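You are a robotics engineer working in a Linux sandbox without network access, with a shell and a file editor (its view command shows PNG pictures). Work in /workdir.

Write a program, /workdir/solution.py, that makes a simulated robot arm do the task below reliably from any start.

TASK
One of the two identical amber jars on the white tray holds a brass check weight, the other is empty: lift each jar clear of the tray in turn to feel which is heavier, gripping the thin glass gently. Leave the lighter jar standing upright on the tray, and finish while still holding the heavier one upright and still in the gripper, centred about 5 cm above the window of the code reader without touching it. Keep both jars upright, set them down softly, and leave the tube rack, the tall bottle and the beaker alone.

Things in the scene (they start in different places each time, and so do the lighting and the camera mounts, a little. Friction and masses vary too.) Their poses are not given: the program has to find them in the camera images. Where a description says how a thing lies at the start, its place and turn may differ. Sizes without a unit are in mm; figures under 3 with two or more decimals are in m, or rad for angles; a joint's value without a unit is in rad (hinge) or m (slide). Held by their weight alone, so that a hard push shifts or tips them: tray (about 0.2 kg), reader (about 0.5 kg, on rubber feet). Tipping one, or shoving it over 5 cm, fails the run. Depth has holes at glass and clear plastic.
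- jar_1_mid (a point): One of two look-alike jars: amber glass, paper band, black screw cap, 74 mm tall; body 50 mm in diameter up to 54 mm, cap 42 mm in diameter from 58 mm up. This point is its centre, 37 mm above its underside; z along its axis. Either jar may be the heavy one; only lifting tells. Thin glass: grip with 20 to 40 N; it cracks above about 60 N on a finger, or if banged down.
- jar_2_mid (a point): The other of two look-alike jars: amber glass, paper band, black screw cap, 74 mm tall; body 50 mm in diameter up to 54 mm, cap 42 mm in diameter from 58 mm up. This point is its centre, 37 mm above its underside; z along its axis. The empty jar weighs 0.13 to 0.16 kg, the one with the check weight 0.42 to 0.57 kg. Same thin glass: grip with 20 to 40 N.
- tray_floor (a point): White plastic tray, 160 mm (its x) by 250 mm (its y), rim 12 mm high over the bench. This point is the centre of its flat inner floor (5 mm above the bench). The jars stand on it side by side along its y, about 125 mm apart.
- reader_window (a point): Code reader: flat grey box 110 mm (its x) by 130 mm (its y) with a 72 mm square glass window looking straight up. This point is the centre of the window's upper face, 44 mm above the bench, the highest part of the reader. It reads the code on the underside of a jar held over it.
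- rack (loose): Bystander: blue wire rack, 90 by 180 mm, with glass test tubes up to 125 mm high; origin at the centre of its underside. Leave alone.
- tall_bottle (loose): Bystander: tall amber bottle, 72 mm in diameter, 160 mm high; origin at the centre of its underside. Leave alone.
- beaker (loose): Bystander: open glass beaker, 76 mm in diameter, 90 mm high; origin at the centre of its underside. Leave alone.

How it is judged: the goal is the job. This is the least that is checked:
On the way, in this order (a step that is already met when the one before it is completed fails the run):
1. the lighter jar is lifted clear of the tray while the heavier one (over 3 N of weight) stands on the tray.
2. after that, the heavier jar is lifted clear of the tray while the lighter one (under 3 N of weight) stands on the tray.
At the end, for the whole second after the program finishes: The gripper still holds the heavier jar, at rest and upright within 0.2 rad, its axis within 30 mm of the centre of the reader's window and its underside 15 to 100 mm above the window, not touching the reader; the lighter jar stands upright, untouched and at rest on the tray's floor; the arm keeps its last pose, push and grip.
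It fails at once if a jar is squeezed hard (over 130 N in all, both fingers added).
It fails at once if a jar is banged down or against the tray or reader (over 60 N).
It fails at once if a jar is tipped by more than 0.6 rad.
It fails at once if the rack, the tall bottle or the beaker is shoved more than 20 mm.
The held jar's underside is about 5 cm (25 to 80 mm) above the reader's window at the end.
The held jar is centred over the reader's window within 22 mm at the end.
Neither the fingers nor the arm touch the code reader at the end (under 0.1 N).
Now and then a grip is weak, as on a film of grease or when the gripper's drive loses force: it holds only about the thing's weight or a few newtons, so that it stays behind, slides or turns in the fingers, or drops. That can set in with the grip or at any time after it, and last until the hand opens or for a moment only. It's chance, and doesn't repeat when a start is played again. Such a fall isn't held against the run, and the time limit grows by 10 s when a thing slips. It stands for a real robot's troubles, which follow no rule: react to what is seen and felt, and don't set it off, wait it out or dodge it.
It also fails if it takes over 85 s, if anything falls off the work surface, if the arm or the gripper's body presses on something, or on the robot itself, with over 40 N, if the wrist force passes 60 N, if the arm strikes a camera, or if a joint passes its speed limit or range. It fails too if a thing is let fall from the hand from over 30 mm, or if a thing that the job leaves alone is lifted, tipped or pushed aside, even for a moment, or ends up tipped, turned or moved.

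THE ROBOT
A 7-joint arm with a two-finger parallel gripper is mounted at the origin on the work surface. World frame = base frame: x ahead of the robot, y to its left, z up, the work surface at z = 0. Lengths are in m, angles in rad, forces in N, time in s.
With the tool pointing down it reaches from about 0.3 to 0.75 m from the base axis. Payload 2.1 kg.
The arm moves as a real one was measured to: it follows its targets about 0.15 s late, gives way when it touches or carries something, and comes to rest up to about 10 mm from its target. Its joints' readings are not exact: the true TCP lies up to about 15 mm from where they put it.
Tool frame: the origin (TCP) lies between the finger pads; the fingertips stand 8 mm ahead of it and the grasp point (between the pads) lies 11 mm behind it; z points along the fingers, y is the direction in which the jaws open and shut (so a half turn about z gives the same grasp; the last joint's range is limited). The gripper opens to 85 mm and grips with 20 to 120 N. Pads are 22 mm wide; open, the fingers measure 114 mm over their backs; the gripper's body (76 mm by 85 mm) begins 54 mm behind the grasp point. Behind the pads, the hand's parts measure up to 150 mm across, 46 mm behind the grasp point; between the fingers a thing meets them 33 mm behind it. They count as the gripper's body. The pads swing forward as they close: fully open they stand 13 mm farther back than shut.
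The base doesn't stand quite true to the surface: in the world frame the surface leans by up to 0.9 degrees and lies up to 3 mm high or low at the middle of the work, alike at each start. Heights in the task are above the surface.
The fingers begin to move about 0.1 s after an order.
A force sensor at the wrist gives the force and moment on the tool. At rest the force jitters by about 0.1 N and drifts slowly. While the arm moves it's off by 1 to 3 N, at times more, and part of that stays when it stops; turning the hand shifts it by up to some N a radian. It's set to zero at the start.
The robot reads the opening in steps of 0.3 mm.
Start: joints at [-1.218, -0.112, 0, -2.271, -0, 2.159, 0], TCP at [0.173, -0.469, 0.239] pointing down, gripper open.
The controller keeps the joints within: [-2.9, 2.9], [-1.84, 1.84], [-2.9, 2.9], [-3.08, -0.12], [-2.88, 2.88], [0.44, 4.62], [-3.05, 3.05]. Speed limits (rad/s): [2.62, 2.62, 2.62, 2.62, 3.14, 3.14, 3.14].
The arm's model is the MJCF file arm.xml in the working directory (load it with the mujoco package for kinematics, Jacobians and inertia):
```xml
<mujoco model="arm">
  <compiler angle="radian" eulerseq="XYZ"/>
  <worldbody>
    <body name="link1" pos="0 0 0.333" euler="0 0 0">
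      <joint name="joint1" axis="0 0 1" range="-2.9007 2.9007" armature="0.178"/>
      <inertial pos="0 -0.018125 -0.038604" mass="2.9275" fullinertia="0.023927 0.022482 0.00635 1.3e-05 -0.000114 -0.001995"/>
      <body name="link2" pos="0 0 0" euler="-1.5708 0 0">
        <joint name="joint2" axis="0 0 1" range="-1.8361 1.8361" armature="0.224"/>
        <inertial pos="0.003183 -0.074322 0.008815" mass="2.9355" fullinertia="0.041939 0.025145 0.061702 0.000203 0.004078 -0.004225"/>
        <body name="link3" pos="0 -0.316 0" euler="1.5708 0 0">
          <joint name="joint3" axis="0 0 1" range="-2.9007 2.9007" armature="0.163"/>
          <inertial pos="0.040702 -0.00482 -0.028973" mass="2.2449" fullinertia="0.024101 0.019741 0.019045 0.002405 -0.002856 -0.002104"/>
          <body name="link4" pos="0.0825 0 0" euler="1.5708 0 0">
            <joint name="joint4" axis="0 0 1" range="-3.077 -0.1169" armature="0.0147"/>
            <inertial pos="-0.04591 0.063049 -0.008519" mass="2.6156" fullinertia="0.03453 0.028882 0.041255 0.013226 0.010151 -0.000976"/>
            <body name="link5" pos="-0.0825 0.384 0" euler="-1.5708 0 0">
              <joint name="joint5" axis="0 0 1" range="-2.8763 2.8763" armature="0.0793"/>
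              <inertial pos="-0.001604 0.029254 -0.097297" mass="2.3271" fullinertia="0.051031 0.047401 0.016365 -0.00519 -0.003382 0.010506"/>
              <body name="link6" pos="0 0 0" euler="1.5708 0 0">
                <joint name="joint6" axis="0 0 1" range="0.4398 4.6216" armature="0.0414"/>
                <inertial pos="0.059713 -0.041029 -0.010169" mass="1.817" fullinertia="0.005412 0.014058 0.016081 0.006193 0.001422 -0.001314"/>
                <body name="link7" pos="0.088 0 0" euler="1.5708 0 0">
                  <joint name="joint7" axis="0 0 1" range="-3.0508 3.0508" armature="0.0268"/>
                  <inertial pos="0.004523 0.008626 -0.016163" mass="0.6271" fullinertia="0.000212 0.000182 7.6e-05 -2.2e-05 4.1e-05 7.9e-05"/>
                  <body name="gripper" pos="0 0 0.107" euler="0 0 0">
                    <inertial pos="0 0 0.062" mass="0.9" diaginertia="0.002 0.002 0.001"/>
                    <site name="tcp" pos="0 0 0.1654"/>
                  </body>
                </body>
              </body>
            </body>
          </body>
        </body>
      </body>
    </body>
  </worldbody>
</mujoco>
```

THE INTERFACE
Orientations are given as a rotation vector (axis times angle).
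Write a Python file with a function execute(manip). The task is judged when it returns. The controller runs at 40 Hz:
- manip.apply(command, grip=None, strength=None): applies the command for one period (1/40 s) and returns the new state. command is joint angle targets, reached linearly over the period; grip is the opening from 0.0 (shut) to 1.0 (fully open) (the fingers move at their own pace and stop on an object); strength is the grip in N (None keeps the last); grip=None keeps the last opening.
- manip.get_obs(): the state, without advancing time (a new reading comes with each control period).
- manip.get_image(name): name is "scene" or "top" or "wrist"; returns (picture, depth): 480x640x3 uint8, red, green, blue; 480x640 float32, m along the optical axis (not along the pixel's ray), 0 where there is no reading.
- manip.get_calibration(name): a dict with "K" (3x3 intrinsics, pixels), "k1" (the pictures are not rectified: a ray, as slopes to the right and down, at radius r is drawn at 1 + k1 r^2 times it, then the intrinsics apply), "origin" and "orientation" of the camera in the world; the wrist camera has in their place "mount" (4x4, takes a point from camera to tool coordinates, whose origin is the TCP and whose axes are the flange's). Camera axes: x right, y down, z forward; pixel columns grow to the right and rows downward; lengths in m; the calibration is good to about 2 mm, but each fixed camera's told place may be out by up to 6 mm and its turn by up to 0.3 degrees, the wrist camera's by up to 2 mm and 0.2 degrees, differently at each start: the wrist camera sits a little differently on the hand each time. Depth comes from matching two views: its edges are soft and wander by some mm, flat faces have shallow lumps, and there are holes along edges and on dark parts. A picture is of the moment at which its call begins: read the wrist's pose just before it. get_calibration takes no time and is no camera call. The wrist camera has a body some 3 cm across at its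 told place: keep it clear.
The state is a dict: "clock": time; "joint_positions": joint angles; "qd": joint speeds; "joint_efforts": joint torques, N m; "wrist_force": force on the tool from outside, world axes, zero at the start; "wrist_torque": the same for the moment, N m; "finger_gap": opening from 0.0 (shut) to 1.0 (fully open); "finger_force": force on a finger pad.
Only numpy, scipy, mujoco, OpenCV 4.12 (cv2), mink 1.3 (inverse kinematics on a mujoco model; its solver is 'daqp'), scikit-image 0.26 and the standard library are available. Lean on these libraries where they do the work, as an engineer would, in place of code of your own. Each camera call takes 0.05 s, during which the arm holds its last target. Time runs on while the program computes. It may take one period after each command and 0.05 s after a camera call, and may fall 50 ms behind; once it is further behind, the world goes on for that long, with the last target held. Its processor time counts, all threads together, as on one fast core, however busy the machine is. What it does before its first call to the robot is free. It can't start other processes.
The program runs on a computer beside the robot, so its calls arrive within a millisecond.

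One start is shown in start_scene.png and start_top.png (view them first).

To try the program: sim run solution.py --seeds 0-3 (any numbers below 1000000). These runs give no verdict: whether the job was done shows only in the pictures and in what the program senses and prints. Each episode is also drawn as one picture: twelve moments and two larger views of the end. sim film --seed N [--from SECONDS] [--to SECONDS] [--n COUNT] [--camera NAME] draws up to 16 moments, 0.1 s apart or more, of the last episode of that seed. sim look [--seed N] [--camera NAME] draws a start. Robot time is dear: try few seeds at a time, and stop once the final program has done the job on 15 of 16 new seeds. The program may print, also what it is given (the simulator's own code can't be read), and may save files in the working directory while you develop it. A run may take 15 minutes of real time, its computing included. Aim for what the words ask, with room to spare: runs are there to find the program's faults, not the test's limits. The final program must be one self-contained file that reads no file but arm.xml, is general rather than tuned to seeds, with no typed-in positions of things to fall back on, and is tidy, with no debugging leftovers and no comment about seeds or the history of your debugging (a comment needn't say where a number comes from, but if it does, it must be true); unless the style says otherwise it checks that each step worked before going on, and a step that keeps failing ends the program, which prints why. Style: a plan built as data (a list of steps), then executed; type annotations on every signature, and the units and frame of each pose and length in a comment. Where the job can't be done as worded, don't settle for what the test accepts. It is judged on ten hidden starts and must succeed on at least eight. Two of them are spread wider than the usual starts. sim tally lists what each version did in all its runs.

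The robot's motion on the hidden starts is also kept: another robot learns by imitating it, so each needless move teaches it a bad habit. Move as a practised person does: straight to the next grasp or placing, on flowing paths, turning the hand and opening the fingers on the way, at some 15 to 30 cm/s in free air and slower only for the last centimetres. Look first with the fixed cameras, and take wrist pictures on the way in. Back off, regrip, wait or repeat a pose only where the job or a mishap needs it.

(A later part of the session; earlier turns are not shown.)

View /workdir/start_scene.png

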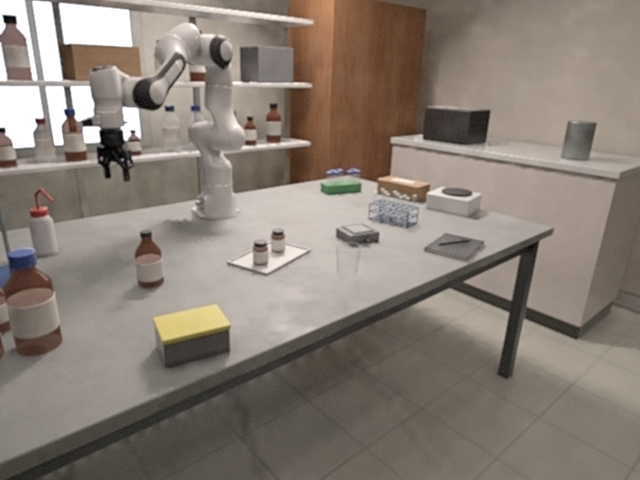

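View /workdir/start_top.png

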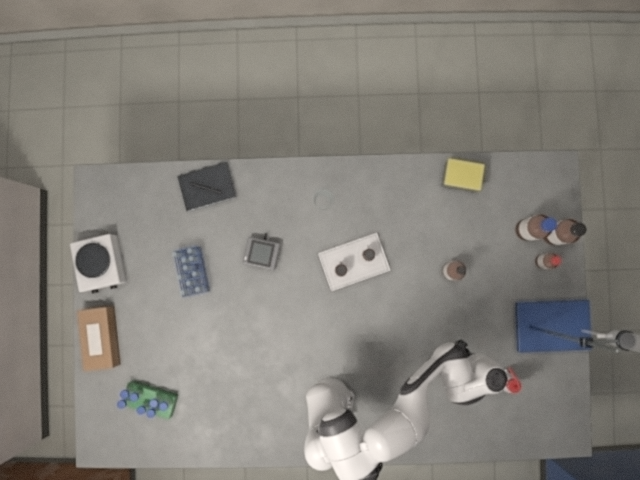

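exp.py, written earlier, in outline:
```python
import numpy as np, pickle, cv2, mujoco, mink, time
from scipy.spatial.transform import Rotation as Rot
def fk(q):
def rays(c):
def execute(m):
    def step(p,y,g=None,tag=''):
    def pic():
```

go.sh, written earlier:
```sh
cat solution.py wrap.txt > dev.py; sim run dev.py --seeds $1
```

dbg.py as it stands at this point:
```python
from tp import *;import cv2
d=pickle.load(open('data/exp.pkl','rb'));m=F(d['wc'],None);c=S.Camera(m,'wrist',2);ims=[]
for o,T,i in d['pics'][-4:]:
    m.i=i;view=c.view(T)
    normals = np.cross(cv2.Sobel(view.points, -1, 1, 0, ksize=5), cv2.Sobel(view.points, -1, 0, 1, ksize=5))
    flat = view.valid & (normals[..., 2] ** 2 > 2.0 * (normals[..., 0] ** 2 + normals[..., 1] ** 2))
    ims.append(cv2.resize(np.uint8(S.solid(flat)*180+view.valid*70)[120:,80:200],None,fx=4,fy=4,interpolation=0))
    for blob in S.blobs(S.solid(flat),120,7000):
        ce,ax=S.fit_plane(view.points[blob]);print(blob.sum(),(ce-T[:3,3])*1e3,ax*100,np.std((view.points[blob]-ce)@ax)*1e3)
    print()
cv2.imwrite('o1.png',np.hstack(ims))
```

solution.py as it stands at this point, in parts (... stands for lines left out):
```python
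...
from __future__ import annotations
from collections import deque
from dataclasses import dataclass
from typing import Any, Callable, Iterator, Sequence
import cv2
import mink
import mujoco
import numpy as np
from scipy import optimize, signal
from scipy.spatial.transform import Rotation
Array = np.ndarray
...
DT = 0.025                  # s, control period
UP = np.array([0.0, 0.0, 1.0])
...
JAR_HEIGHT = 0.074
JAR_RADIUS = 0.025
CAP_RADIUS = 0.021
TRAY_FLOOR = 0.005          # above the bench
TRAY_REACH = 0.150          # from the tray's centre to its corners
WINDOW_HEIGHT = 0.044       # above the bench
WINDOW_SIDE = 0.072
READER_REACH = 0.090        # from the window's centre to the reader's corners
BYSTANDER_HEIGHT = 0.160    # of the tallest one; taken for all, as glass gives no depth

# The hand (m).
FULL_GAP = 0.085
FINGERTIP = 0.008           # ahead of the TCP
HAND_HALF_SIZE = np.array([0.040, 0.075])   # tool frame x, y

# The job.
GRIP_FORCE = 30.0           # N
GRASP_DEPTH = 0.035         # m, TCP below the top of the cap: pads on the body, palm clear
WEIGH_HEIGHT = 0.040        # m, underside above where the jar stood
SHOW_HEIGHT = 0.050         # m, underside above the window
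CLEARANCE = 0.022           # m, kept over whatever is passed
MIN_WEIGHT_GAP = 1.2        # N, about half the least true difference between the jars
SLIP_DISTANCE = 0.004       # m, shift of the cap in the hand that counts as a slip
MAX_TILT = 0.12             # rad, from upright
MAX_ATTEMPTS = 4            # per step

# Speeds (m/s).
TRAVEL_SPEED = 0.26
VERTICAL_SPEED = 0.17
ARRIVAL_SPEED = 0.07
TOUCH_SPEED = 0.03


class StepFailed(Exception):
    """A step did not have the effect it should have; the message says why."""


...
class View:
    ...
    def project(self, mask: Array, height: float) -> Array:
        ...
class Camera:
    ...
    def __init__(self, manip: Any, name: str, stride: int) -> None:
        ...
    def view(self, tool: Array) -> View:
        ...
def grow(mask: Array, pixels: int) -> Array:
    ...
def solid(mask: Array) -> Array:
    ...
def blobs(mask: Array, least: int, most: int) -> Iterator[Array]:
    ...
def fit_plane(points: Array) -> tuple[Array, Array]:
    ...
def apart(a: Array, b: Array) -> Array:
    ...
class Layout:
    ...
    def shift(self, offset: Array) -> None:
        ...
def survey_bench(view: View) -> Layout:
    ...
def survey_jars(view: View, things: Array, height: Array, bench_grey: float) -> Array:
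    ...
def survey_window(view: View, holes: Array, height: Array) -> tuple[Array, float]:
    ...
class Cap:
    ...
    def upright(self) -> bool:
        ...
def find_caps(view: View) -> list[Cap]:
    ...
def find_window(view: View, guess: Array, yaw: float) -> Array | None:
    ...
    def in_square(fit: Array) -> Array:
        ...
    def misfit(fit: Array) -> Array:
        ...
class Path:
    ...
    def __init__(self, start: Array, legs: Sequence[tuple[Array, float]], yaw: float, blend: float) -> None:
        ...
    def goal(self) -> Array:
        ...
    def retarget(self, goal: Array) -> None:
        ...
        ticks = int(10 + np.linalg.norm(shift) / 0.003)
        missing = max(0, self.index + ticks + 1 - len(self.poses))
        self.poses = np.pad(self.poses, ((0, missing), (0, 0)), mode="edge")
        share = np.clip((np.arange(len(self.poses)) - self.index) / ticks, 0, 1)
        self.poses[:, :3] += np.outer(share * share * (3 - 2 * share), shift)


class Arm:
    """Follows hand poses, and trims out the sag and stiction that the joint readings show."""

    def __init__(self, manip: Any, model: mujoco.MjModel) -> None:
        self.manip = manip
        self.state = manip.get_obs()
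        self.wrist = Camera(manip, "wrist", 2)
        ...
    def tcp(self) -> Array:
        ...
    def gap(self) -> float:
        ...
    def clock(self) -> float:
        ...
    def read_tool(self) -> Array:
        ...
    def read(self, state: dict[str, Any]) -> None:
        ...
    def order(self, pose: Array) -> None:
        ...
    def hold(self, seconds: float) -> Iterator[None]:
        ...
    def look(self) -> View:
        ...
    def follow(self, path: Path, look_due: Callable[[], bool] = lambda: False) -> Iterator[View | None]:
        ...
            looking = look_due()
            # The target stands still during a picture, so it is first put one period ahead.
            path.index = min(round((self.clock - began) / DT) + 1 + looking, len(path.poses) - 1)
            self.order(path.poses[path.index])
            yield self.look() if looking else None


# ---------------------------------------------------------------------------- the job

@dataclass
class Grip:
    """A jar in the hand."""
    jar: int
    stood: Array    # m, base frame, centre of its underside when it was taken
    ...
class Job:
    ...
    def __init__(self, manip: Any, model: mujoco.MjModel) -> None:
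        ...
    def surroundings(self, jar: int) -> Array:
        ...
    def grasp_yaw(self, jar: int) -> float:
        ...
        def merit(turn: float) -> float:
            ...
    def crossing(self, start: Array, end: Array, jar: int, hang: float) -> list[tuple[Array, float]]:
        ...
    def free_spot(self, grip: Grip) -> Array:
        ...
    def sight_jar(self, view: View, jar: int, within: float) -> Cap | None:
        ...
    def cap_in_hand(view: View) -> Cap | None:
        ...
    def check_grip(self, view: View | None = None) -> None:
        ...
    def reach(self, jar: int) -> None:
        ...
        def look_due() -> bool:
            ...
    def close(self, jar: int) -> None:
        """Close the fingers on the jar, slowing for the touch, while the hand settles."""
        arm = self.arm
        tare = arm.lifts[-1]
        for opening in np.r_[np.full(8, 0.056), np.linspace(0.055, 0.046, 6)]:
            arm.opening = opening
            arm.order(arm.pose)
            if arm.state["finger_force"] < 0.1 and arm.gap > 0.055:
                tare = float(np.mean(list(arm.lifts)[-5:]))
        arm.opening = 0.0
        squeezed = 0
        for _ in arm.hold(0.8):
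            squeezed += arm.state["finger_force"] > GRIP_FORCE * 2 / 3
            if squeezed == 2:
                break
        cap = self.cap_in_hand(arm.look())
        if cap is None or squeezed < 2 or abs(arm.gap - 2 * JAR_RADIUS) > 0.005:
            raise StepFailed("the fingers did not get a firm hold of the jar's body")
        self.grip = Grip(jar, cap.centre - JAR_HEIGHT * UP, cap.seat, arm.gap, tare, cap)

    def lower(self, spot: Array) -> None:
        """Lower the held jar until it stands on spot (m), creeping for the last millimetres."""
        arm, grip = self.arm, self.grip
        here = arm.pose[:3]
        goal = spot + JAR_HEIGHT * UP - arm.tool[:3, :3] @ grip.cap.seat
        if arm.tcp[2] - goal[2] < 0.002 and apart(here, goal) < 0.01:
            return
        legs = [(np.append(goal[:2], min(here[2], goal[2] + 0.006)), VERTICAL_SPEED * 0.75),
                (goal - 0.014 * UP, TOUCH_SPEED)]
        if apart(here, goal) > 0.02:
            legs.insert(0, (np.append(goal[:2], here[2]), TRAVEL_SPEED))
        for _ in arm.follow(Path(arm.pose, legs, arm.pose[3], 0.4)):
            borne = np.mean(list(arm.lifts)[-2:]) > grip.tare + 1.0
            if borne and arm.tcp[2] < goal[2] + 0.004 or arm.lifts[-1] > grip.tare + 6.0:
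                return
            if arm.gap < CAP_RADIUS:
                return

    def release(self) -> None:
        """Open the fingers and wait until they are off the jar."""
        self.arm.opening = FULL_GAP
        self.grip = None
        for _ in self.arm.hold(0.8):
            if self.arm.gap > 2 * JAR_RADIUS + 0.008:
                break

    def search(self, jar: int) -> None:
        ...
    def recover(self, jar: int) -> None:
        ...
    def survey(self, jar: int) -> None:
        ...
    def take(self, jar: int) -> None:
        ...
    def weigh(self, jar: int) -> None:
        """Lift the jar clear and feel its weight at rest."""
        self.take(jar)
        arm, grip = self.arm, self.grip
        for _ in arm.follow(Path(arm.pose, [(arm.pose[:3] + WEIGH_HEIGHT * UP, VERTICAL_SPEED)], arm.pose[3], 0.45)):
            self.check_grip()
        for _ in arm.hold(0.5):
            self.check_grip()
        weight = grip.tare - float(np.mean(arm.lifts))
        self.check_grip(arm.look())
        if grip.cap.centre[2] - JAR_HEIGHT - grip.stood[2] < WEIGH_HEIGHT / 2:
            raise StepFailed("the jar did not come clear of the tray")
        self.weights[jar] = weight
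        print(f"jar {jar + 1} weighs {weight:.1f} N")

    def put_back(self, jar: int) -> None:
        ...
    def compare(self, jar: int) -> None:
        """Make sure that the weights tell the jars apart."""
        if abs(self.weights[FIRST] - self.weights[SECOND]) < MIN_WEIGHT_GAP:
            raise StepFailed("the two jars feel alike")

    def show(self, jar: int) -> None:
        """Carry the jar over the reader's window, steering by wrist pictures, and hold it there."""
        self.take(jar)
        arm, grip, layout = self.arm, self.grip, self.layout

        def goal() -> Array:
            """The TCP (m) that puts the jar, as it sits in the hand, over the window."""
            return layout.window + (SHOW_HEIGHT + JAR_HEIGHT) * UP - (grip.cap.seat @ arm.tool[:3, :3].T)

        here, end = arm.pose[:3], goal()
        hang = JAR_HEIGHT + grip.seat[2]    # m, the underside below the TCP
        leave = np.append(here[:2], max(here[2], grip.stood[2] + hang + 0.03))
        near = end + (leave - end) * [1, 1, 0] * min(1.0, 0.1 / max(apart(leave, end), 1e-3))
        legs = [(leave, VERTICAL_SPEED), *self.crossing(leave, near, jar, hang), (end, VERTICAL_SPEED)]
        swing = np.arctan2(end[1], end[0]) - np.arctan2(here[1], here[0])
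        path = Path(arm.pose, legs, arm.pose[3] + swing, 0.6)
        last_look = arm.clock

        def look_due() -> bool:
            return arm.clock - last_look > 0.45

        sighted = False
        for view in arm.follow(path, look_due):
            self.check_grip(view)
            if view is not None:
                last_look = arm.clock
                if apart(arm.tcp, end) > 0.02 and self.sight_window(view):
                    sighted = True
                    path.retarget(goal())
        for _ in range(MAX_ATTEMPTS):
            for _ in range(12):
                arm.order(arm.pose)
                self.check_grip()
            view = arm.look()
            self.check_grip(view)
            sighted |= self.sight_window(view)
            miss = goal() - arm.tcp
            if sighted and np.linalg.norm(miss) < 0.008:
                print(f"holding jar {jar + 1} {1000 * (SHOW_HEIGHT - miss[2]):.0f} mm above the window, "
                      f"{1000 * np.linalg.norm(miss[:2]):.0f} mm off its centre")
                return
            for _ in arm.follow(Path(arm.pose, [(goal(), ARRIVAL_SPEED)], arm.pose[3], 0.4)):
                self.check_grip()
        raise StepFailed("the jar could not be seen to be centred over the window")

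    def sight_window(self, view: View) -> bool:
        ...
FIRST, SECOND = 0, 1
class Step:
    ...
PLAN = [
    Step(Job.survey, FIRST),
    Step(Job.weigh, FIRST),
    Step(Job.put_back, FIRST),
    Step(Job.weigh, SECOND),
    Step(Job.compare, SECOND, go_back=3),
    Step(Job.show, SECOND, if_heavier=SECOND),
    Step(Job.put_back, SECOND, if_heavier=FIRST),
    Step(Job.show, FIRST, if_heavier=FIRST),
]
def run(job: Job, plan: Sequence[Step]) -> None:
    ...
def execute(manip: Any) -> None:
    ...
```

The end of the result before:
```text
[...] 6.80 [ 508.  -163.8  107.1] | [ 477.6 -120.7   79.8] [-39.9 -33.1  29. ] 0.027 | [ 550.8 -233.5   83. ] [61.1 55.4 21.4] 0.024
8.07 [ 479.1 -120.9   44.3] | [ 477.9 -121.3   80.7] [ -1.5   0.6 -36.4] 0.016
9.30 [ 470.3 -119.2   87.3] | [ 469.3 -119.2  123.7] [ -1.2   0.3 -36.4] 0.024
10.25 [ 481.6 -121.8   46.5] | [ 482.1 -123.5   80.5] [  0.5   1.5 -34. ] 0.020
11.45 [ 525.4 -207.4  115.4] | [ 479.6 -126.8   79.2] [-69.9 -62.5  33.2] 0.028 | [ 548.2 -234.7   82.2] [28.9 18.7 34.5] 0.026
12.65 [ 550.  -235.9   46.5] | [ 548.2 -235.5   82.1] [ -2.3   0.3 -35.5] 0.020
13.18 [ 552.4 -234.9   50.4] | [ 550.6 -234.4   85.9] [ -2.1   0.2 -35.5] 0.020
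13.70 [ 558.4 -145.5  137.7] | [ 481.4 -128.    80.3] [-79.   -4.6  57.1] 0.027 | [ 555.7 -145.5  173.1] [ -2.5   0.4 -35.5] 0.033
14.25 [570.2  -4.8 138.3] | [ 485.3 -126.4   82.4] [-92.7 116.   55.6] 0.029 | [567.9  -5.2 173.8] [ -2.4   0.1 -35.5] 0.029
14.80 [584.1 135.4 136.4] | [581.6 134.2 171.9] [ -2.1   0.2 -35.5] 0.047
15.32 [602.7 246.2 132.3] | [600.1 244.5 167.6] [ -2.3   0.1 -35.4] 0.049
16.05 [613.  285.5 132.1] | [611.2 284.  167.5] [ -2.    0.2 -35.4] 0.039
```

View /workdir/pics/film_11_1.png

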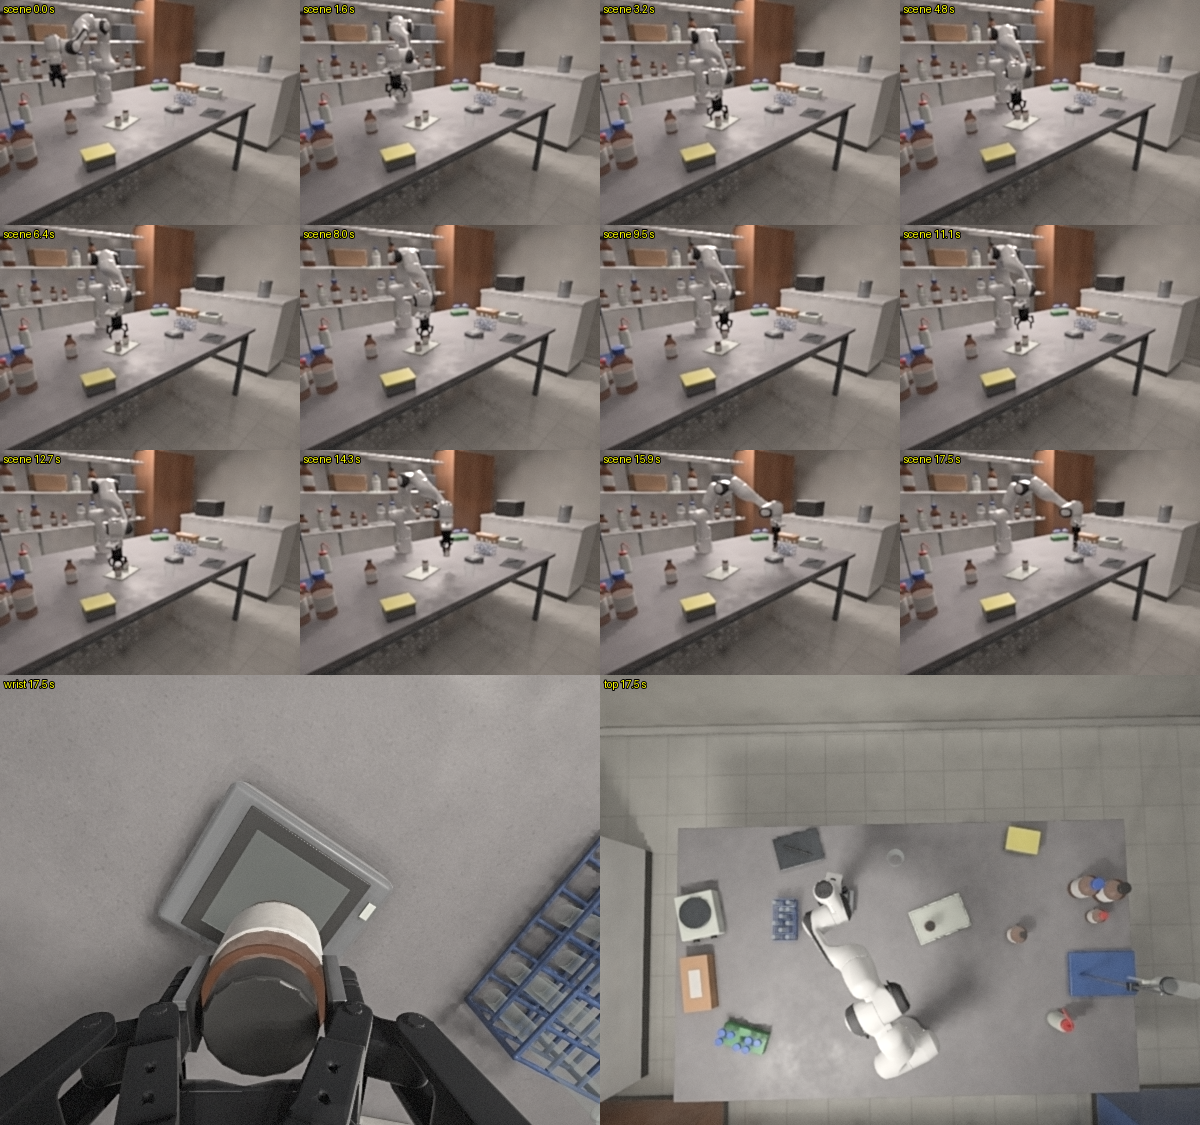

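```bash
cd /workdir; cat > idn.py <<'E'
import pickle,numpy as np,mujoco,sys
from scipy.signal import savgol_filter
from scipy.optimize import least_squares
np.set_printoptions(precision=3,suppress=True,linewidth=200)
m=mujoco.MjModel.from_xml_path('arm.xml');d=mujoco.MjData(m)
def load(f):
    L=pickle.load(open(f,'rb'))['log'];t=np.array([l[0]['clock'] for l in L]);q=np.array([l[0]['joint_positions'] for l in L]);qd=np.array([l[0]['qd'] for l in L]);c=np.array([l[1] for l in L])
    ts=np.sort(np.r_[t,t[1:][np.diff(t)>.03]-.025]);cs=c[np.searchsorted(t,ts+1e-6)-1]
    return dict(t=t,q=q,qd=qd,c=c,ts=ts,cs=cs,F=np.array([l[0]['wrist_force'] for l in L]),e=np.array([l[0]['joint_efforts'] for l in L]),ff=np.array([l[0]['finger_force'] for l in L]))
if __name__=='__main__':
  D=[load(f) for f in ['data/exp.pkl','data/r241528.pkl','data/r241571.pkl']]
  for x in D:
    J=[];G=[];MA=[];a=np.gradient(x['qd'],x['t'],axis=0)
    for q,v,aa in zip(x['q'],x['qd'],a):
        d.qpos[:]=q;d.qvel[:]=v;mujoco.mj_forward(m,d);j=np.zeros((6,7));mujoco.mj_jacSite(m,d,j[:3],j[3:],0);J.append(j);G.append(d.qfrc_bias.copy());r=np.zeros(7);mujoco.mj_mulM(m,d,r,aa);MA.append(r)
    x['J']=np.array(J);x['G']=np.array(G);x['MA']=np.array(MA)
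  def res(p):
    R=[]
    for x in D:
        e=np.stack([np.interp(x['t']-p[0],x['ts'],c) for c in x['cs'].T],1)-x['q'];J=x['J']
        tau=p[1:8]*e-p[8:15]*x['qd']+np.einsum('nij,i,nik,nk->nj',J,np.repeat(p[15:17],3),J,e)-np.einsum('nij,i,nik,nk->nj',J,np.repeat(p[17:19],3),J,x['qd'])
        r=(x['e']-x['G']-tau)[x['ff']<.1];R.append(r-r.mean(0))
    return np.vstack(R).ravel()
  p=np.r_[.03,40,30,50,25,35,25,10,4,6,5,5,3,2,1,750,15,37,2]
  print(res(p).reshape(-1,7).std(0));r=least_squares(res,p,x_scale=p,loss='soft_l1',f_scale=.2);print(r.x,r.fun.reshape(-1,7).std(0))
  for x in D:
    k=x['ff']<.1;y=(x['e']-x['G']-x['MA'])[k];v=x['qd'][k]
    for j in range(7):
        mv=abs(v[:,j])>.02
        if mv.sum()>10:A=np.c_[np.sign(v[mv,j]),v[mv,j],np.ones(mv.sum())];co=np.linalg.lstsq(A,y[mv,j],rcond=None)[0];print(j,co,np.std(A@co-y[mv,j]),mv.sum())
E
python idn.py
```

```text
[2.108 1.123 1.397 1.749 0.681 1.199 0.142]
[   0.05    59.101   65.395   46.353    5.483 -717.874   33.532   17.696    8.451    8.766   -4.146    2.47     5.056    5.005    1.713  423.396    0.064   20.767    0.421] [0.341 0.345 0.324 0.49  0.214 0.382 0.094]
0 [ 0.967  0.532 -0.243] 0.13101757957491525 107
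1 [ 1.47   0.575 -1.093] 0.21425713341968422 133
2 [ 0.733  0.278 -0.217] 0.09442644827779531 43
3 [0.603 0.927 0.35 ] 0.16146789764210412 130
5 [ 0.504 -0.192  0.504] 0.028366558829304805 87
6 [ 0.187  0.147 -0.187] 0.020311486941011106 116
0 [ 0.686 -0.332  0.686] 0.24553100274127465 157
1 [ 1.559 -0.083 -1.047] 0.31650338072126644 195
2 [ 0.998 -5.733  0.061] 0.34239837620024133 32
3 [0.69  0.199 0.393] 0.23574543004788143 189
5 [ 0.829 -0.033  0.19 ] 0.044391018868078246 142
6 [ 0.38  -0.051 -0.017] 0.01636534346540382 116
0 [ 1.036  0.255 -0.191] 0.18060698487284058 139
1 [ 1.751 -0.034 -1.162] 0.25209169429755 187
2 [ 0.895  0.405 -0.145] 0.16437802710216903 57
3 [0.607 0.525 0.308] 0.22525081980657374 220
5 [ 0.828 -0.038  0.175] 0.03939581746842311 174
6 [ 0.367  0.008 -0.007] 0.018889555310314193 87
```

```bash
cd /workdir; cat >> idn.py <<'E'
  print('diag')
  for j in (0,1,2,3,5,6):
    best=[]
    for dl in np.arange(0,.12,.005):
        A=[];y=[]
        for i,x in enumerate(D):
            e=np.interp(x['t']-dl,x['ts'],x['cs'][:,j])-x['q'][:,j];k=x['ff']<.1
            A.append(np.c_[e,-x['qd'][:,j],np.tile(np.eye(3)[i],(len(e),1))][k]);y.append((x['e']-x['G'])[k,j])
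        A=np.vstack(A);y=np.concatenate(y);co=np.linalg.lstsq(A,y,rcond=None)[0];best.append((np.std(A@co-y),dl,co,y.std()))
    print(j,min(best,key=lambda b:b[0]))
  import matplotlib;matplotlib.use('Agg');import matplotlib.pyplot as plt
  x=D[2];f,ax=plt.subplots(4,1,figsize=(18,12))
  for a,j in zip(ax,(0,1,3,5)):
    a.plot(x['t'],(x['c']-x['q'])[:,j]*30,label='e*30');a.plot(x['t'],x['qd'][:,j]*5,label='qd*5');a.plot(x['t'],(x['e']-x['G'])[:,j],label='eff');a.grid();a.legend()
  plt.tight_layout();plt.savefig('o2.png')
E
python idn.py | sed -n '/diag/,$p'
```

```text
diag
0 (np.float64(0.70567089827697), np.float64(0.0), array([92.328, 13.817, -0.561, -0.12 , -0.229]), np.float64(1.2189296062940986))
1 (np.float64(1.047818213969785), np.float64(0.015), array([66.762,  9.319, -0.481, -0.78 , -0.665]), np.float64(2.050086329184907))
2 (np.float64(0.8828101042931188), np.float64(0.0), array([ 26.398, -31.466,  -0.129,   0.595,   0.12 ]), np.float64(1.153963594350196))
3 (np.float64(0.8869886821944105), np.float64(0.01), array([16.427,  1.597,  0.455,  0.481,  0.468]), np.float64(1.0383899215916432))
5 (np.float64(0.3212978161725094), np.float64(0.115), array([19.036, -0.305,  0.395,  0.357,  0.338]), np.float64(0.5745700525401254))
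6 (np.float64(0.16029229465523165), np.float64(0.085), array([14.318,  0.895, -0.032,  0.126,  0.08 ]), np.float64(0.30566924413796903))
Traceback (most recent call last):
  File "/workdir/idn.py", line 41, in <module>
    import matplotlib;matplotlib.use('Agg');import matplotlib.pyplot as plt
    ^^^^^^^^^^^^^^^^^
ModuleNotFoundError: No module named 'matplotlib'
```

```bash
cd /workdir; cat > surr2.py <<'E'
import os;os.environ['OMP_NUM_THREADS']='1';os.environ['OPENBLAS_NUM_THREADS']='1'
import numpy as np,mujoco
from scipy.optimize import least_squares
from exp import fk
from idn import load
P0=np.r_[[40,30,50,25,35,25,10],[4,6,5,5,3,2,1],750,15,37,2,[1,1.6,.85,.65,.8,.7,.3],[0,-1.1,-.1,.35,0,.3,0],.03,.015]
SC=np.r_[P0[:25]*.3,np.ones(7)*.3,.02,.02]
class Sur:
    def __init__(s,p,q0):
        s.m=mujoco.MjModel.from_xml_path('arm.xml');s.m.opt.gravity[:]=0;s.m.opt.timestep=.005
        s.m.dof_frictionloss[:]=abs(p[18:25]);s.m.dof_solimp[:,:2]=.9999;s.m.dof_solref[:,0]=.01
        s.m.dof_damping[:]=abs(p[7:14]);s.p=p
        s.d=mujoco.MjData(s.m);s.d.qpos[:]=q0;s.H=[q0.copy()]*40;s.f=q0.copy();s.load=0;mujoco.mj_forward(s.m,s.d);s.J=np.zeros((6,7));s.kx=np.repeat(p[14:16],3);s.cx=np.repeat(p[16:18],3)
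    def run(s,q):
        p=s.p;mujoco.mj_jacSite(s.m,s.d,s.J[:3],s.J[3:],0);J=s.J
        K=np.diag(p[:7])+(J.T*s.kx)@J;C=(J.T*s.cx)@J;l=s.H[-1];n,fr=divmod(abs(p[32])/.005,1);n=int(n);al=1-np.exp(-.005/abs(p[33]));b=-J[2]*s.load-p[25:32]
        for i in range(5):
            s.H.append(l+(q-l)*(i+1)/5);s.f+=(s.H[-1-n]*(1-fr)+s.H[-2-n]*fr-s.f)*al
            s.d.qfrc_applied[:]=K@(s.f-s.d.qpos)-C@s.d.qvel+b;mujoco.mj_step(s.m,s.d)
        s.H=s.H[-40:];return s.d.qpos.copy()
D=[load(f) for f in ['data/exp.pkl','data/r241528.pkl','data/r241571.pkl']]
for x,w in zip(D,[lambda t:4.9,lambda t:1.4 if t<6.8+1 else 5.4,lambda t:1.5 if 7<t<11 else 4.9]):
    x['X']=np.array([fk(q)[:3,3] for q in x['q']]);g=x['ff']>1;z0=x['X'][:,2].min();x['touch']=g&(x['X'][:,2]<z0+.012);x['w']=g*np.array([w(t) for t in x['t']])
def res(p):
    r=[]
    for x in D:
        s=Sur(p,x['q'][0]);t=x['t'][0]-.025
        for i,c in enumerate(x['c']):
            s.load=x['w'][i]
            for _ in range(round((x['t'][i]-t)/.025)-1):s.run(s.H[-1])
            t=x['t'][i];q=s.run(c)
            if x['touch'][i] or t<.25:s.d.qpos[:]=q=x['q'][i];s.d.qvel[:]=x['qd'][i]
            r.append(np.r_[(q-x['q'][i])*.2,s.J[:3]@(q-x['q'][i])])
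    return np.r_[np.ravel(r)*1e3,(p-P0)/SC*3]
if __name__=='__main__':
    from multiprocessing import Pool
    pool=Pool(4)
    def jac(p):
        R=pool.map(res,[p]+[p+np.eye(34)[i]*SC[i]*.05 for i in range(34)]);return np.array([(R[i+1]-R[0])/(SC[i]*.05) for i in range(34)]).T
    print(res(P0)[:-34].reshape(-1,10).std(0))
    r=least_squares(res,P0,jac,max_nfev=25,x_scale=SC);print(r.x,r.fun[:-34].reshape(-1,10).std(0));np.save('data/p2.npy',r.x)
E
time python surr2.py
```

```text
[2.138 1.257 0.992 1.092 0.636 2.824 1.043 3.428 3.721 1.759]
[ 55.115  76.685  54.166  37.625  35.861  57.243  11.552   7.234  10.497   5.635   7.534   3.046   4.809   1.096 612.829  10.268  16.714   1.43    1.003   1.842   1.068   0.987   1.317   1.789
   0.341  -0.045  -1.268  -0.093   0.692   0.383   0.352  -0.038   0.055   0.03 ] [0.268 0.423 0.297 0.73  0.083 0.496 0.092 1.438 0.749 0.874]

real	1m16.576s
user	4m21.403s
sys	0m0.809s
```

```bash
cd /workdir; python - <<'E'
s=open('solution.py').read()
def R(a,b):
    global s
    assert s.count(a)==1,a
    s=s.replace(a,b)
i=s.index('class Arm:');j=s.index('# ---------------------------------------------------------------------------- the job')
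s=s[:i]+'''class Servo:
    """Turns hand poses into joint targets. The arm is pulled to its targets as by springs, so each
    target is set ahead by the stretch that inertia, damping, friction and the load will take up."""

    def __init__(self, model: mujoco.MjModel, joints: Array) -> None:
        self.wanted = mink.Configuration(model, joints)
        self.hand_task = mink.FrameTask("tcp", "site", position_cost=1.0, orientation_cost=1.0)
        self.elbow_task = mink.PostureTask(model, cost=np.array([0, 0, 0.05, 0, 0, 0, 0]))
        self.elbow_task.set_target(joints)
        self.limits = [mink.ConfigurationLimit(model, min_distance_from_limits=0.15)]
        self.velocity = np.zeros(7)         # rad/s
        self.acceleration = np.zeros(7)     # rad/s^2
        self.drag = -JOINT_BIAS / JOINT_FRICTION    # -1 to 1, how far each joint's friction is taken up

    def advance(self, position: Array, yaw: float) -> None:
        """Move the wanted pose on by one period, to position (m) and yaw (rad)."""
        turn = mink.SO3.from_z_radians(yaw) @ mink.SO3.from_x_radians(np.pi)
        self.hand_task.set_target(mink.SE3.from_rotation_and_translation(turn, position))
        velocity = mink.solve_ik(self.wanted, [self.hand_task, self.elbow_task], DT, "daqp",
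                                 damping=1e-4, limits=self.limits)
        self.wanted.integrate_inplace(velocity, DT)
        self.acceleration = np.clip((velocity - self.velocity) / DT, -3.0, 3.0)
        self.velocity = velocity
        self.drag = np.clip(self.drag + velocity * DT / 0.002, -1.0, 1.0)

    def targets(self, load: float) -> Array:
        """The joint targets (rad) for the wanted motion with a load (N) in the hand."""
        jacobian = self.wanted.get_frame_jacobian("tcp", "site")    # tool frame, whose z points down
        stiffness = np.diag(JOINT_STIFFNESS) + (jacobian.T * HAND_STIFFNESS) @ jacobian
        damping = np.diag(JOINT_DAMPING) + (jacobian.T * HAND_DAMPING) @ jacobian
        torque = (self.wanted.get_inertia_matrix() @ self.acceleration + damping @ self.velocity
                  + 0.85 * JOINT_FRICTION * self.drag + JOINT_BIAS - load * jacobian[2])
        return self.wanted.q + np.linalg.solve(stiffness, torque)


class Arm:
    """The arm, hand and wrist camera. A slow trim removes the error left in the joint readings."""

    def __init__(self, manip: Any, model: mujoco.MjModel) -> None:
        self.manip = manip
        self.state = manip.get_obs()
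        self.wrist = Camera(manip, "wrist", 2)
        self.servo = Servo(model, self.state["joint_positions"])
        self.measured = mink.Configuration(model)
        self.tool = self.read_tool()                    # 4x4, tool frame to base frame
        self.pose = np.append(self.tcp, np.arctan2(self.tool[1, 0], self.tool[0, 0]))   # last ordered
        self.orders = deque([self.tcp] * 5, maxlen=5)   # m, past positions; the oldest is due now
        self.trim = np.zeros(3)                         # m, added to the ordered position
        self.opening = FULL_GAP                         # m, ordered
        self.load = 0.0                                 # N, weight taken to be in the hand
        self.lifts = deque([0.0], maxlen=10)            # N, the last upward forces on the tool

    @property
    def tcp(self) -> Array:
        """The TCP (m) by the joint readings."""
        return self.tool[:3, 3].copy()

    @property
    def gap(self) -> float:
        """The opening (m) as read."""
        return self.state["finger_gap"] * FULL_GAP

    @property
    def clock(self) -> float:
        return self.state["clock"]

    def read_tool(self) -> Array:
        """The tool frame (4x4, m) in the base frame by the joint readings."""
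        self.measured.update(self.state["joint_positions"])
        return self.measured.get_transform_frame_to_world("tcp", "site").as_matrix()

    def read(self, state: dict[str, Any]) -> None:
        """Take in a new state."""
        self.state = state
        self.tool = self.read_tool()
        self.lifts.append(state["wrist_force"][2])

    def order(self, poses: Sequence[Array], trimming: bool = True) -> None:
        """Spend one period going to the last of poses (m, rad), which lie a period apart."""
        if trimming and len(poses) == 1:
            self.trim += TRIM_RATE * DT * np.clip(self.orders[0] - self.tcp, -0.005, 0.005)
        for self.pose in poses:
            self.servo.advance(self.pose[:3] + self.trim, self.pose[3])
            self.orders.append(self.pose[:3])
        self.read(self.manip.apply(self.servo.targets(self.load), self.opening / FULL_GAP, GRIP_FORCE))

    def hold(self, seconds: float) -> Iterator[None]:
        """Stay at the last pose, yielding after each period."""
        for _ in range(round(seconds / DT)):
            self.order([self.pose], trimming=False)
            yield

    def look(self) -> View:
        """Take a wrist picture."""
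        view = self.wrist.view(self.tool)
        self.read(self.manip.get_obs())
        return view

    def follow(self, path: Path, look_due: Callable[[], bool] = lambda: False) -> Iterator[View | None]:
        """Run along the path, yielding after each period, with a wrist view whenever one is due."""
        self.read(self.manip.get_obs())
        began = self.clock
        while path.index < len(path.poses) - 1:
            looking = look_due()
            # The target stands still during a picture, so it is first put one period ahead.
            due = round((self.clock - began) / DT) + 1 + looking
            done, path.index = path.index, int(np.clip(due, path.index + 1, min(path.index + 3, len(path.poses) - 1)))
            self.order(path.poses[done + 1:path.index + 1].copy())
            yield self.look() if looking else None


'''+s[j:]
R('''# The job.
''','''# How the arm follows its targets, fitted to logged moves.
JOINT_STIFFNESS = np.array([55.0, 77.0, 54.0, 38.0, 36.0, 57.0, 11.6])      # N m/rad
JOINT_DAMPING = np.array([7.2, 10.5, 5.6, 7.5, 3.0, 4.8, 1.1])              # N m s/rad
JOINT_FRICTION = np.array([1.0, 1.84, 1.07, 0.99, 1.3, 1.79, 0.34])         # N m
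JOINT_BIAS = np.array([0.0, -1.27, -0.1, 0.69, 0.0, 0.35, 0.0])             # N m
HAND_STIFFNESS = np.repeat([610.0, 10.0], 3)                                # N/m, N m/rad
HAND_DAMPING = np.repeat([17.0, 1.4], 3)                                    # N s/m, N m s/rad
TRIM_RATE = 1.5                                                             # 1/s

# The job.
''')
R("TOUCH_SPEED = 0.03","TOUCH_SPEED = 0.02")
R("            arm.order(arm.pose)\n            if arm.state","            arm.order([arm.pose])\n            if arm.state")
R("""            for _ in range(12):
                arm.order(arm.pose)
""","""            for _ in arm.hold(0.25):
""")
R("""arm.gap, tare, cap)
""","""arm.gap, tare, cap)
        arm.load = self.weights.get(jar, MIDDLE_WEIGHT)
""")
R("MIN_WEIGHT_GAP","MIN_WEIGHT_GAP") if 0 else None
R("MIN_WEIGHT_GAP = 1.2 ","MIDDLE_WEIGHT = 3.0         # N, between the two jars' weights\nMIN_WEIGHT_GAP = 1.2 ")
R("""        self.weights[jar] = weight
""","""        self.weights[jar] = arm.load = weight
""")
R("goal[2] + 0.006)), VERTICAL_SPEED * 0.75),\n                (goal - 0.014 * UP","goal[2] + 0.007)), VERTICAL_SPEED * 0.75),\n                (goal - 0.012 * UP")
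R("grip.tare + 1.0","grip.tare + 0.7 - 0.3 * arm.load")
R("""        self.arm.opening = FULL_GAP
        self.grip = None
""","""        self.arm.opening, self.arm.load, self.grip = FULL_GAP, 0.0, None
""")
open('solution.py','w').write(s)
E
cat > tune2.py <<'E'
from surr2 import *;import solution as S,sys
np.set_printoptions(precision=1,suppress=True,linewidth=200)
p=np.load('data/p2.npy');q0=np.array([-1.218,-.112,0,-2.271,0,2.159,0])
import pickle;wc=pickle.load(open('data/exp.pkl','rb'))['wc']
class Mp:
    def __init__(s,p):s.s=Sur(p,q0);s.t=0;s.q=q0;s.X=[]
    def get_obs(s):return dict(clock=s.t,joint_positions=s.q,wrist_force=np.zeros(3),finger_gap=1)
    def get_calibration(s,n):return wc
    def get_image(s,n):s.apply(s.c);s.apply(s.c);return np.zeros((480,640,3),np.uint8),np.zeros((480,640),np.float32)
    def apply(s,c,*a):s.c=c;s.q=s.s.run(c);s.t+=.025;s.X.append(fk(s.q)[:3,3]);return s.get_obs()
def trial(p,show=0):
    m=Mp(p);a=S.Arm(m,mujoco.MjModel.from_xml_path('arm.xml'));A=np.array([.54,-.23,0]);B=np.array([.47,-.12,0]);U=S.UP;out=[]
    for legs,y,b,l,lf in [([(A+.14*U,.26),(A+.055*U,.17),(A+.045*U,.07)],-.3,.5,0,0),([(A+.085*U,.17)],-.3,.45,5,3),([(A+.052*U,.13),(A+.045*U,.02)],-.3,.4,5,5),
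        ([(A+.11*U,.17),(B+.11*U,.26),(B+.055*U,.17),(B+.045*U,.07)],-.3,.5,0,0),([(B+.085*U,.17)],-.3,.45,1.5,3),([(np.array([.6,.3,.13]),.26)],.4,.6,1.5,1.5)]:
        m.s.load=l;a.load=lf;P=S.Path(a.pose,legs,y,b);n0=len(m.X);E=[]
        for _ in a.follow(P,lambda:P.index==45):E.append(a.tcp-a.orders[0])
        for _ in a.hold(.15):pass
        e1=a.tcp-P.goal
        for _ in a.hold(.3):pass
        out.append('%.1f %.1f (%.1f)'%(np.linalg.norm(e1)*1e3,np.linalg.norm(a.tcp-P.goal)*1e3,np.linalg.norm(np.array(E)[:,:2],axis=1).max()*1e3))
        if show:print(np.linalg.norm(np.diff(m.X[n0:],axis=0),axis=1)[::2]*4e4)
    print(' | '.join(out))
for k in(0,1,1.5,2.5):
    S.TRIM_RATE=k;print(k);trial(p,k==1.5);r=np.random.default_rng(0)
    for i in range(3):trial(p*(1+.15*r.standard_normal(34)))
E
python tune2.py
```

```text
0
1.1 0.6 (11.5) | 1.8 1.8 (1.7) | 0.7 0.7 (0.6) | 1.1 1.1 (7.7) | 1.4 1.4 (1.2) | 0.4 0.0 (11.6)
1.7 1.7 (8.1) | 2.7 2.7 (2.4) | 1.6 1.5 (1.5) | 2.0 2.0 (6.0) | 1.7 1.7 (2.2) | 0.9 0.9 (8.0)
1.7 1.4 (8.1) | 2.2 1.5 (2.1) | 1.9 1.9 (1.3) | 1.9 1.7 (5.4) | 1.6 2.0 (1.7) | 1.2 1.5 (8.1)
2.0 2.0 (11.5) | 4.6 4.6 (2.7) | 1.9 1.7 (1.7) | 1.7 1.7 (7.4) | 2.4 2.4 (2.6) | 0.8 0.3 (11.3)
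1
3.3 2.9 (8.5) | 1.2 1.2 (3.4) | 1.2 1.3 (1.1) | 1.4 1.2 (6.2) | 1.3 1.3 (1.9) | 4.0 3.7 (8.8)
2.9 2.8 (7.1) | 0.8 0.8 (3.4) | 1.9 1.6 (2.0) | 1.6 1.6 (5.3) | 2.5 2.5 (1.7) | 2.3 2.3 (7.4)
0.9 0.7 (6.9) | 1.3 0.6 (2.0) | 0.8 0.8 (1.1) | 1.3 1.1 (4.6) | 0.4 0.8 (1.5) | 1.8 1.6 (6.6)
2.2 2.2 (8.7) | 3.8 3.8 (3.3) | 2.6 2.3 (2.6) | 2.3 2.3 (6.6) | 2.6 2.6 (3.1) | 4.2 3.6 (8.4)
1.5
[  0.    0.    1.7  24.3  64.1 109.  155.1 196.2 228.5 249.4 258.2 255.5 248.2 243.1 242.4 245.6 250.5 255.2 258.5 260.4 260.3 258.3 256.9 257.  268.1 252.1 248.6 251.6 256.4 260.4 262.6 262.9 261.9
 260.3 258.8 257.8 254.8 243.4 223.1 198.3 175.7 161.4 158.  161.2 162.4 164.  165.9 163.6 153.9 137.3 114.8  90.1  64.6  41.1  22.1   9.8   4.2   2.8   2.2   1.4   2.4   2.9   2.6   1.8   0.7   0.4]
[ 24.   34.2  15.7  24.   51.9  81.4 118.2 142.2 144.8 125.5  89.4  48.4  13.8   4.    0.4   0.    0.    0.    0.    0.    0.    0. ]
[  0.    0.1   0.3   1.1  21.5  56.   95.3 124.3 131.9 116.1  85.6  52.   23.8   7.3   3.7   4.5   8.4  11.6  12.5  11.1   8.4   4.7   1.1   0.4   0.2   0.1   0.    0.    0.6]
[ 23.   16.7   0.    0.2  16.8  47.2  87.5 126.4 157.8 175.9 174.8 158.2 144.1 149.4 180.5 217.4 227.6 244.4 254.3 251.4 235.4 209.3 178.9 153.1 145.8 130.4 133.  147.2 153.1 143.4 119.4  88.5  56.9
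  29.5  10.1   3.1   0.4   0.    0.1   0.7   1.7   1.9   1.4   0.9   0.3   0. ]
[  6.3   5.9   0.4  13.5  49.   84.2 120.5 141.3 140.7 119.9  84.1  44.3  13.1  13.7  13.1   0.7   0.    0.    0.    0.    0.    0. ]
[  0.    0.7   6.9  21.9  45.5  75.8 109.8 145.4 180.2 210.5 233.7 248.9 255.7 254.1 249.5 246.8 247.  249.3 252.8 256.2 258.6 259.7 259.8 260.1 271.9 252.7 248.3 251.8 256.9 260.8 262.7 262.5 261.4
 260.  258.7 257.3 250.8 235.6 212.5 183.2 150.3 116.1  83.2  53.7  29.8  13.1   4.9   0.1   0.8   2.1   2.7   2.4   1.6   0.6]
3.1 2.7 (7.6) | 0.6 0.6 (2.9) | 0.8 0.8 (0.5) | 1.7 1.4 (5.6) | 0.2 0.2 (2.2) | 4.1 3.8 (8.0)
3.0 2.9 (6.7) | 0.8 0.8 (3.5) | 1.8 1.7 (2.2) | 1.4 1.4 (4.8) | 2.7 2.7 (2.1) | 2.4 2.4 (7.0)
0.9 0.6 (6.5) | 1.1 0.5 (1.9) | 0.3 0.3 (1.1) | 1.2 0.9 (4.3) | 0.3 0.6 (1.9) | 1.8 1.6 (6.5)
1.7 1.7 (7.8) | 3.4 3.4 (3.8) | 2.7 2.3 (2.0) | 2.0 2.0 (6.1) | 2.1 1.7 (3.6) | 4.4 3.8 (7.6)
2.5
2.6 2.2 (6.6) | 0.6 0.6 (2.2) | 0.4 0.5 (1.1) | 1.9 1.6 (5.4) | 1.3 1.3 (2.1) | 3.6 3.3 (7.0)
3.1 2.8 (6.3) | 1.9 1.9 (3.6) | 1.5 1.3 (1.8) | 1.6 1.6 (4.3) | 2.6 2.6 (2.2) | 2.2 2.2 (6.6)
0.8 0.5 (6.1) | 1.2 0.8 (1.7) | 0.5 0.5 (1.0) | 0.9 0.6 (3.8) | 0.8 0.3 (1.9) | 1.5 1.4 (6.4)
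1.7 1.6 (6.8) | 1.6 1.7 (4.2) | 1.6 1.3 (2.5) | 1.0 1.0 (6.3) | 0.6 0.6 (3.9) | 3.9 3.4 (6.5)
```

```bash
cd /workdir; python - <<'E'
s=open('solution.py').read()
def R(a,b):
    global s
    assert s.count(a)==1,a
    s=s.replace(a,b)
R("""        if trimming and len(poses) == 1:
""","""        if trimming and np.linalg.norm(self.orders[0] - self.orders[-1]) < 0.012:    # at low speed only
""")
open('solution.py','w').write(s)
E
python tune2.py | grep -v '^[ \[]'; sh go.sh 2-3
```

```text
0
1.1 0.6 (11.5) | 1.8 1.8 (1.7) | 0.7 0.7 (0.6) | 1.1 1.1 (7.7) | 1.4 1.4 (1.2) | 0.4 0.0 (11.6)
1.7 1.7 (8.1) | 2.7 2.7 (2.4) | 1.6 1.5 (1.5) | 2.0 2.0 (6.0) | 1.7 1.7 (2.2) | 0.9 0.9 (8.0)
1.7 1.4 (8.1) | 2.2 1.5 (2.1) | 1.9 1.9 (1.3) | 1.9 1.7 (5.4) | 1.6 2.0 (1.7) | 1.2 1.5 (8.1)
2.0 2.0 (11.5) | 4.6 4.6 (2.7) | 1.9 1.7 (1.7) | 1.7 1.7 (7.4) | 2.4 2.4 (2.6) | 0.8 0.3 (11.3)
1
1.5 0.9 (11.6) | 1.0 1.0 (1.7) | 1.0 0.9 (0.4) | 1.5 1.4 (7.8) | 1.2 1.2 (1.3) | 1.0 0.8 (11.7)
2.0 2.0 (8.2) | 1.0 1.0 (2.4) | 1.7 1.4 (1.6) | 1.9 1.9 (5.6) | 2.6 2.6 (1.8) | 1.0 1.0 (8.5)
1.5 1.2 (8.2) | 1.3 0.7 (2.0) | 0.8 0.8 (1.1) | 1.6 1.5 (5.0) | 0.3 0.7 (1.7) | 1.4 1.4 (7.2)
2.0 2.0 (11.6) | 3.1 3.1 (2.5) | 2.8 2.5 (2.1) | 1.0 1.0 (7.5) | 2.7 2.7 (3.2) | 0.7 0.6 (11.6)
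1.5
1.6 1.0 (11.6) | 0.8 0.8 (1.7) | 0.8 0.8 (0.4) | 1.6 1.5 (7.9) | 1.3 1.3 (1.8) | 1.4 1.3 (11.6)
2.2 2.0 (8.2) | 0.8 0.8 (2.4) | 1.7 1.5 (2.2) | 1.7 1.7 (5.2) | 2.7 2.7 (2.2) | 1.4 1.4 (8.5)
1.2 1.0 (8.2) | 0.9 0.4 (1.9) | 0.3 0.3 (1.1) | 1.0 0.4 (5.0) | 0.5 0.7 (2.0) | 1.6 1.8 (7.3)
2.0 2.0 (11.6) | 2.9 2.9 (3.1) | 2.5 2.3 (2.4) | 0.8 0.8 (7.5) | 2.5 2.3 (3.5) | 1.0 1.0 (11.6)
2.5
1.7 1.2 (11.6) | 0.6 0.6 (1.7) | 0.3 0.3 (0.4) | 2.1 1.3 (8.1) | 1.6 1.6 (2.2) | 1.3 1.1 (11.5)
2.5 2.1 (8.3) | 1.5 1.5 (2.5) | 1.5 1.3 (1.8) | 1.5 1.6 (5.2) | 2.1 2.1 (1.8) | 1.6 1.6 (8.5)
0.8 0.6 (8.3) | 1.1 0.7 (1.7) | 0.5 0.5 (1.0) | 0.9 0.3 (5.0) | 1.5 0.8 (2.3) | 1.2 1.3 (7.2)
2.1 2.1 (11.7) | 1.9 2.0 (3.6) | 1.6 1.3 (2.5) | 0.5 0.5 (7.7) | 1.0 1.0 (3.9) | 1.5 1.3 (11.6)
seed 2: ran (18.06 s, 0.08 s of it while the program computed)
  peaks (forces smoothed over 0.04 s; joint_speed as a share of its limit): {'wrist_N': 6.58, 'joint_speed': 0.3}
  printed:
    jar 1 weighs 5.5 N
    jar 2 weighs 1.5 N
    holding jar 1 52 mm above the window, 5 mm off its centre
    data/r244085.pkl
seed 3: ran (13.38 s, 0.28 s of it while the program computed)
  peaks (forces smoothed over 0.04 s; joint_speed as a share of its limit): {'wrist_N': 6.36, 'joint_speed': 0.24}
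  printed:
    jar 1 weighs 1.3 N
    jar 2 weighs 5.3 N
    holding jar 2 50 mm above the window, 1 mm off its centre
    data/r243980.pkl
seed 2 drawn, picture: /workdir/pics/film_13_2.png
seed 3 drawn, picture: /workdir/pics/film_13_3.png
2 run
```

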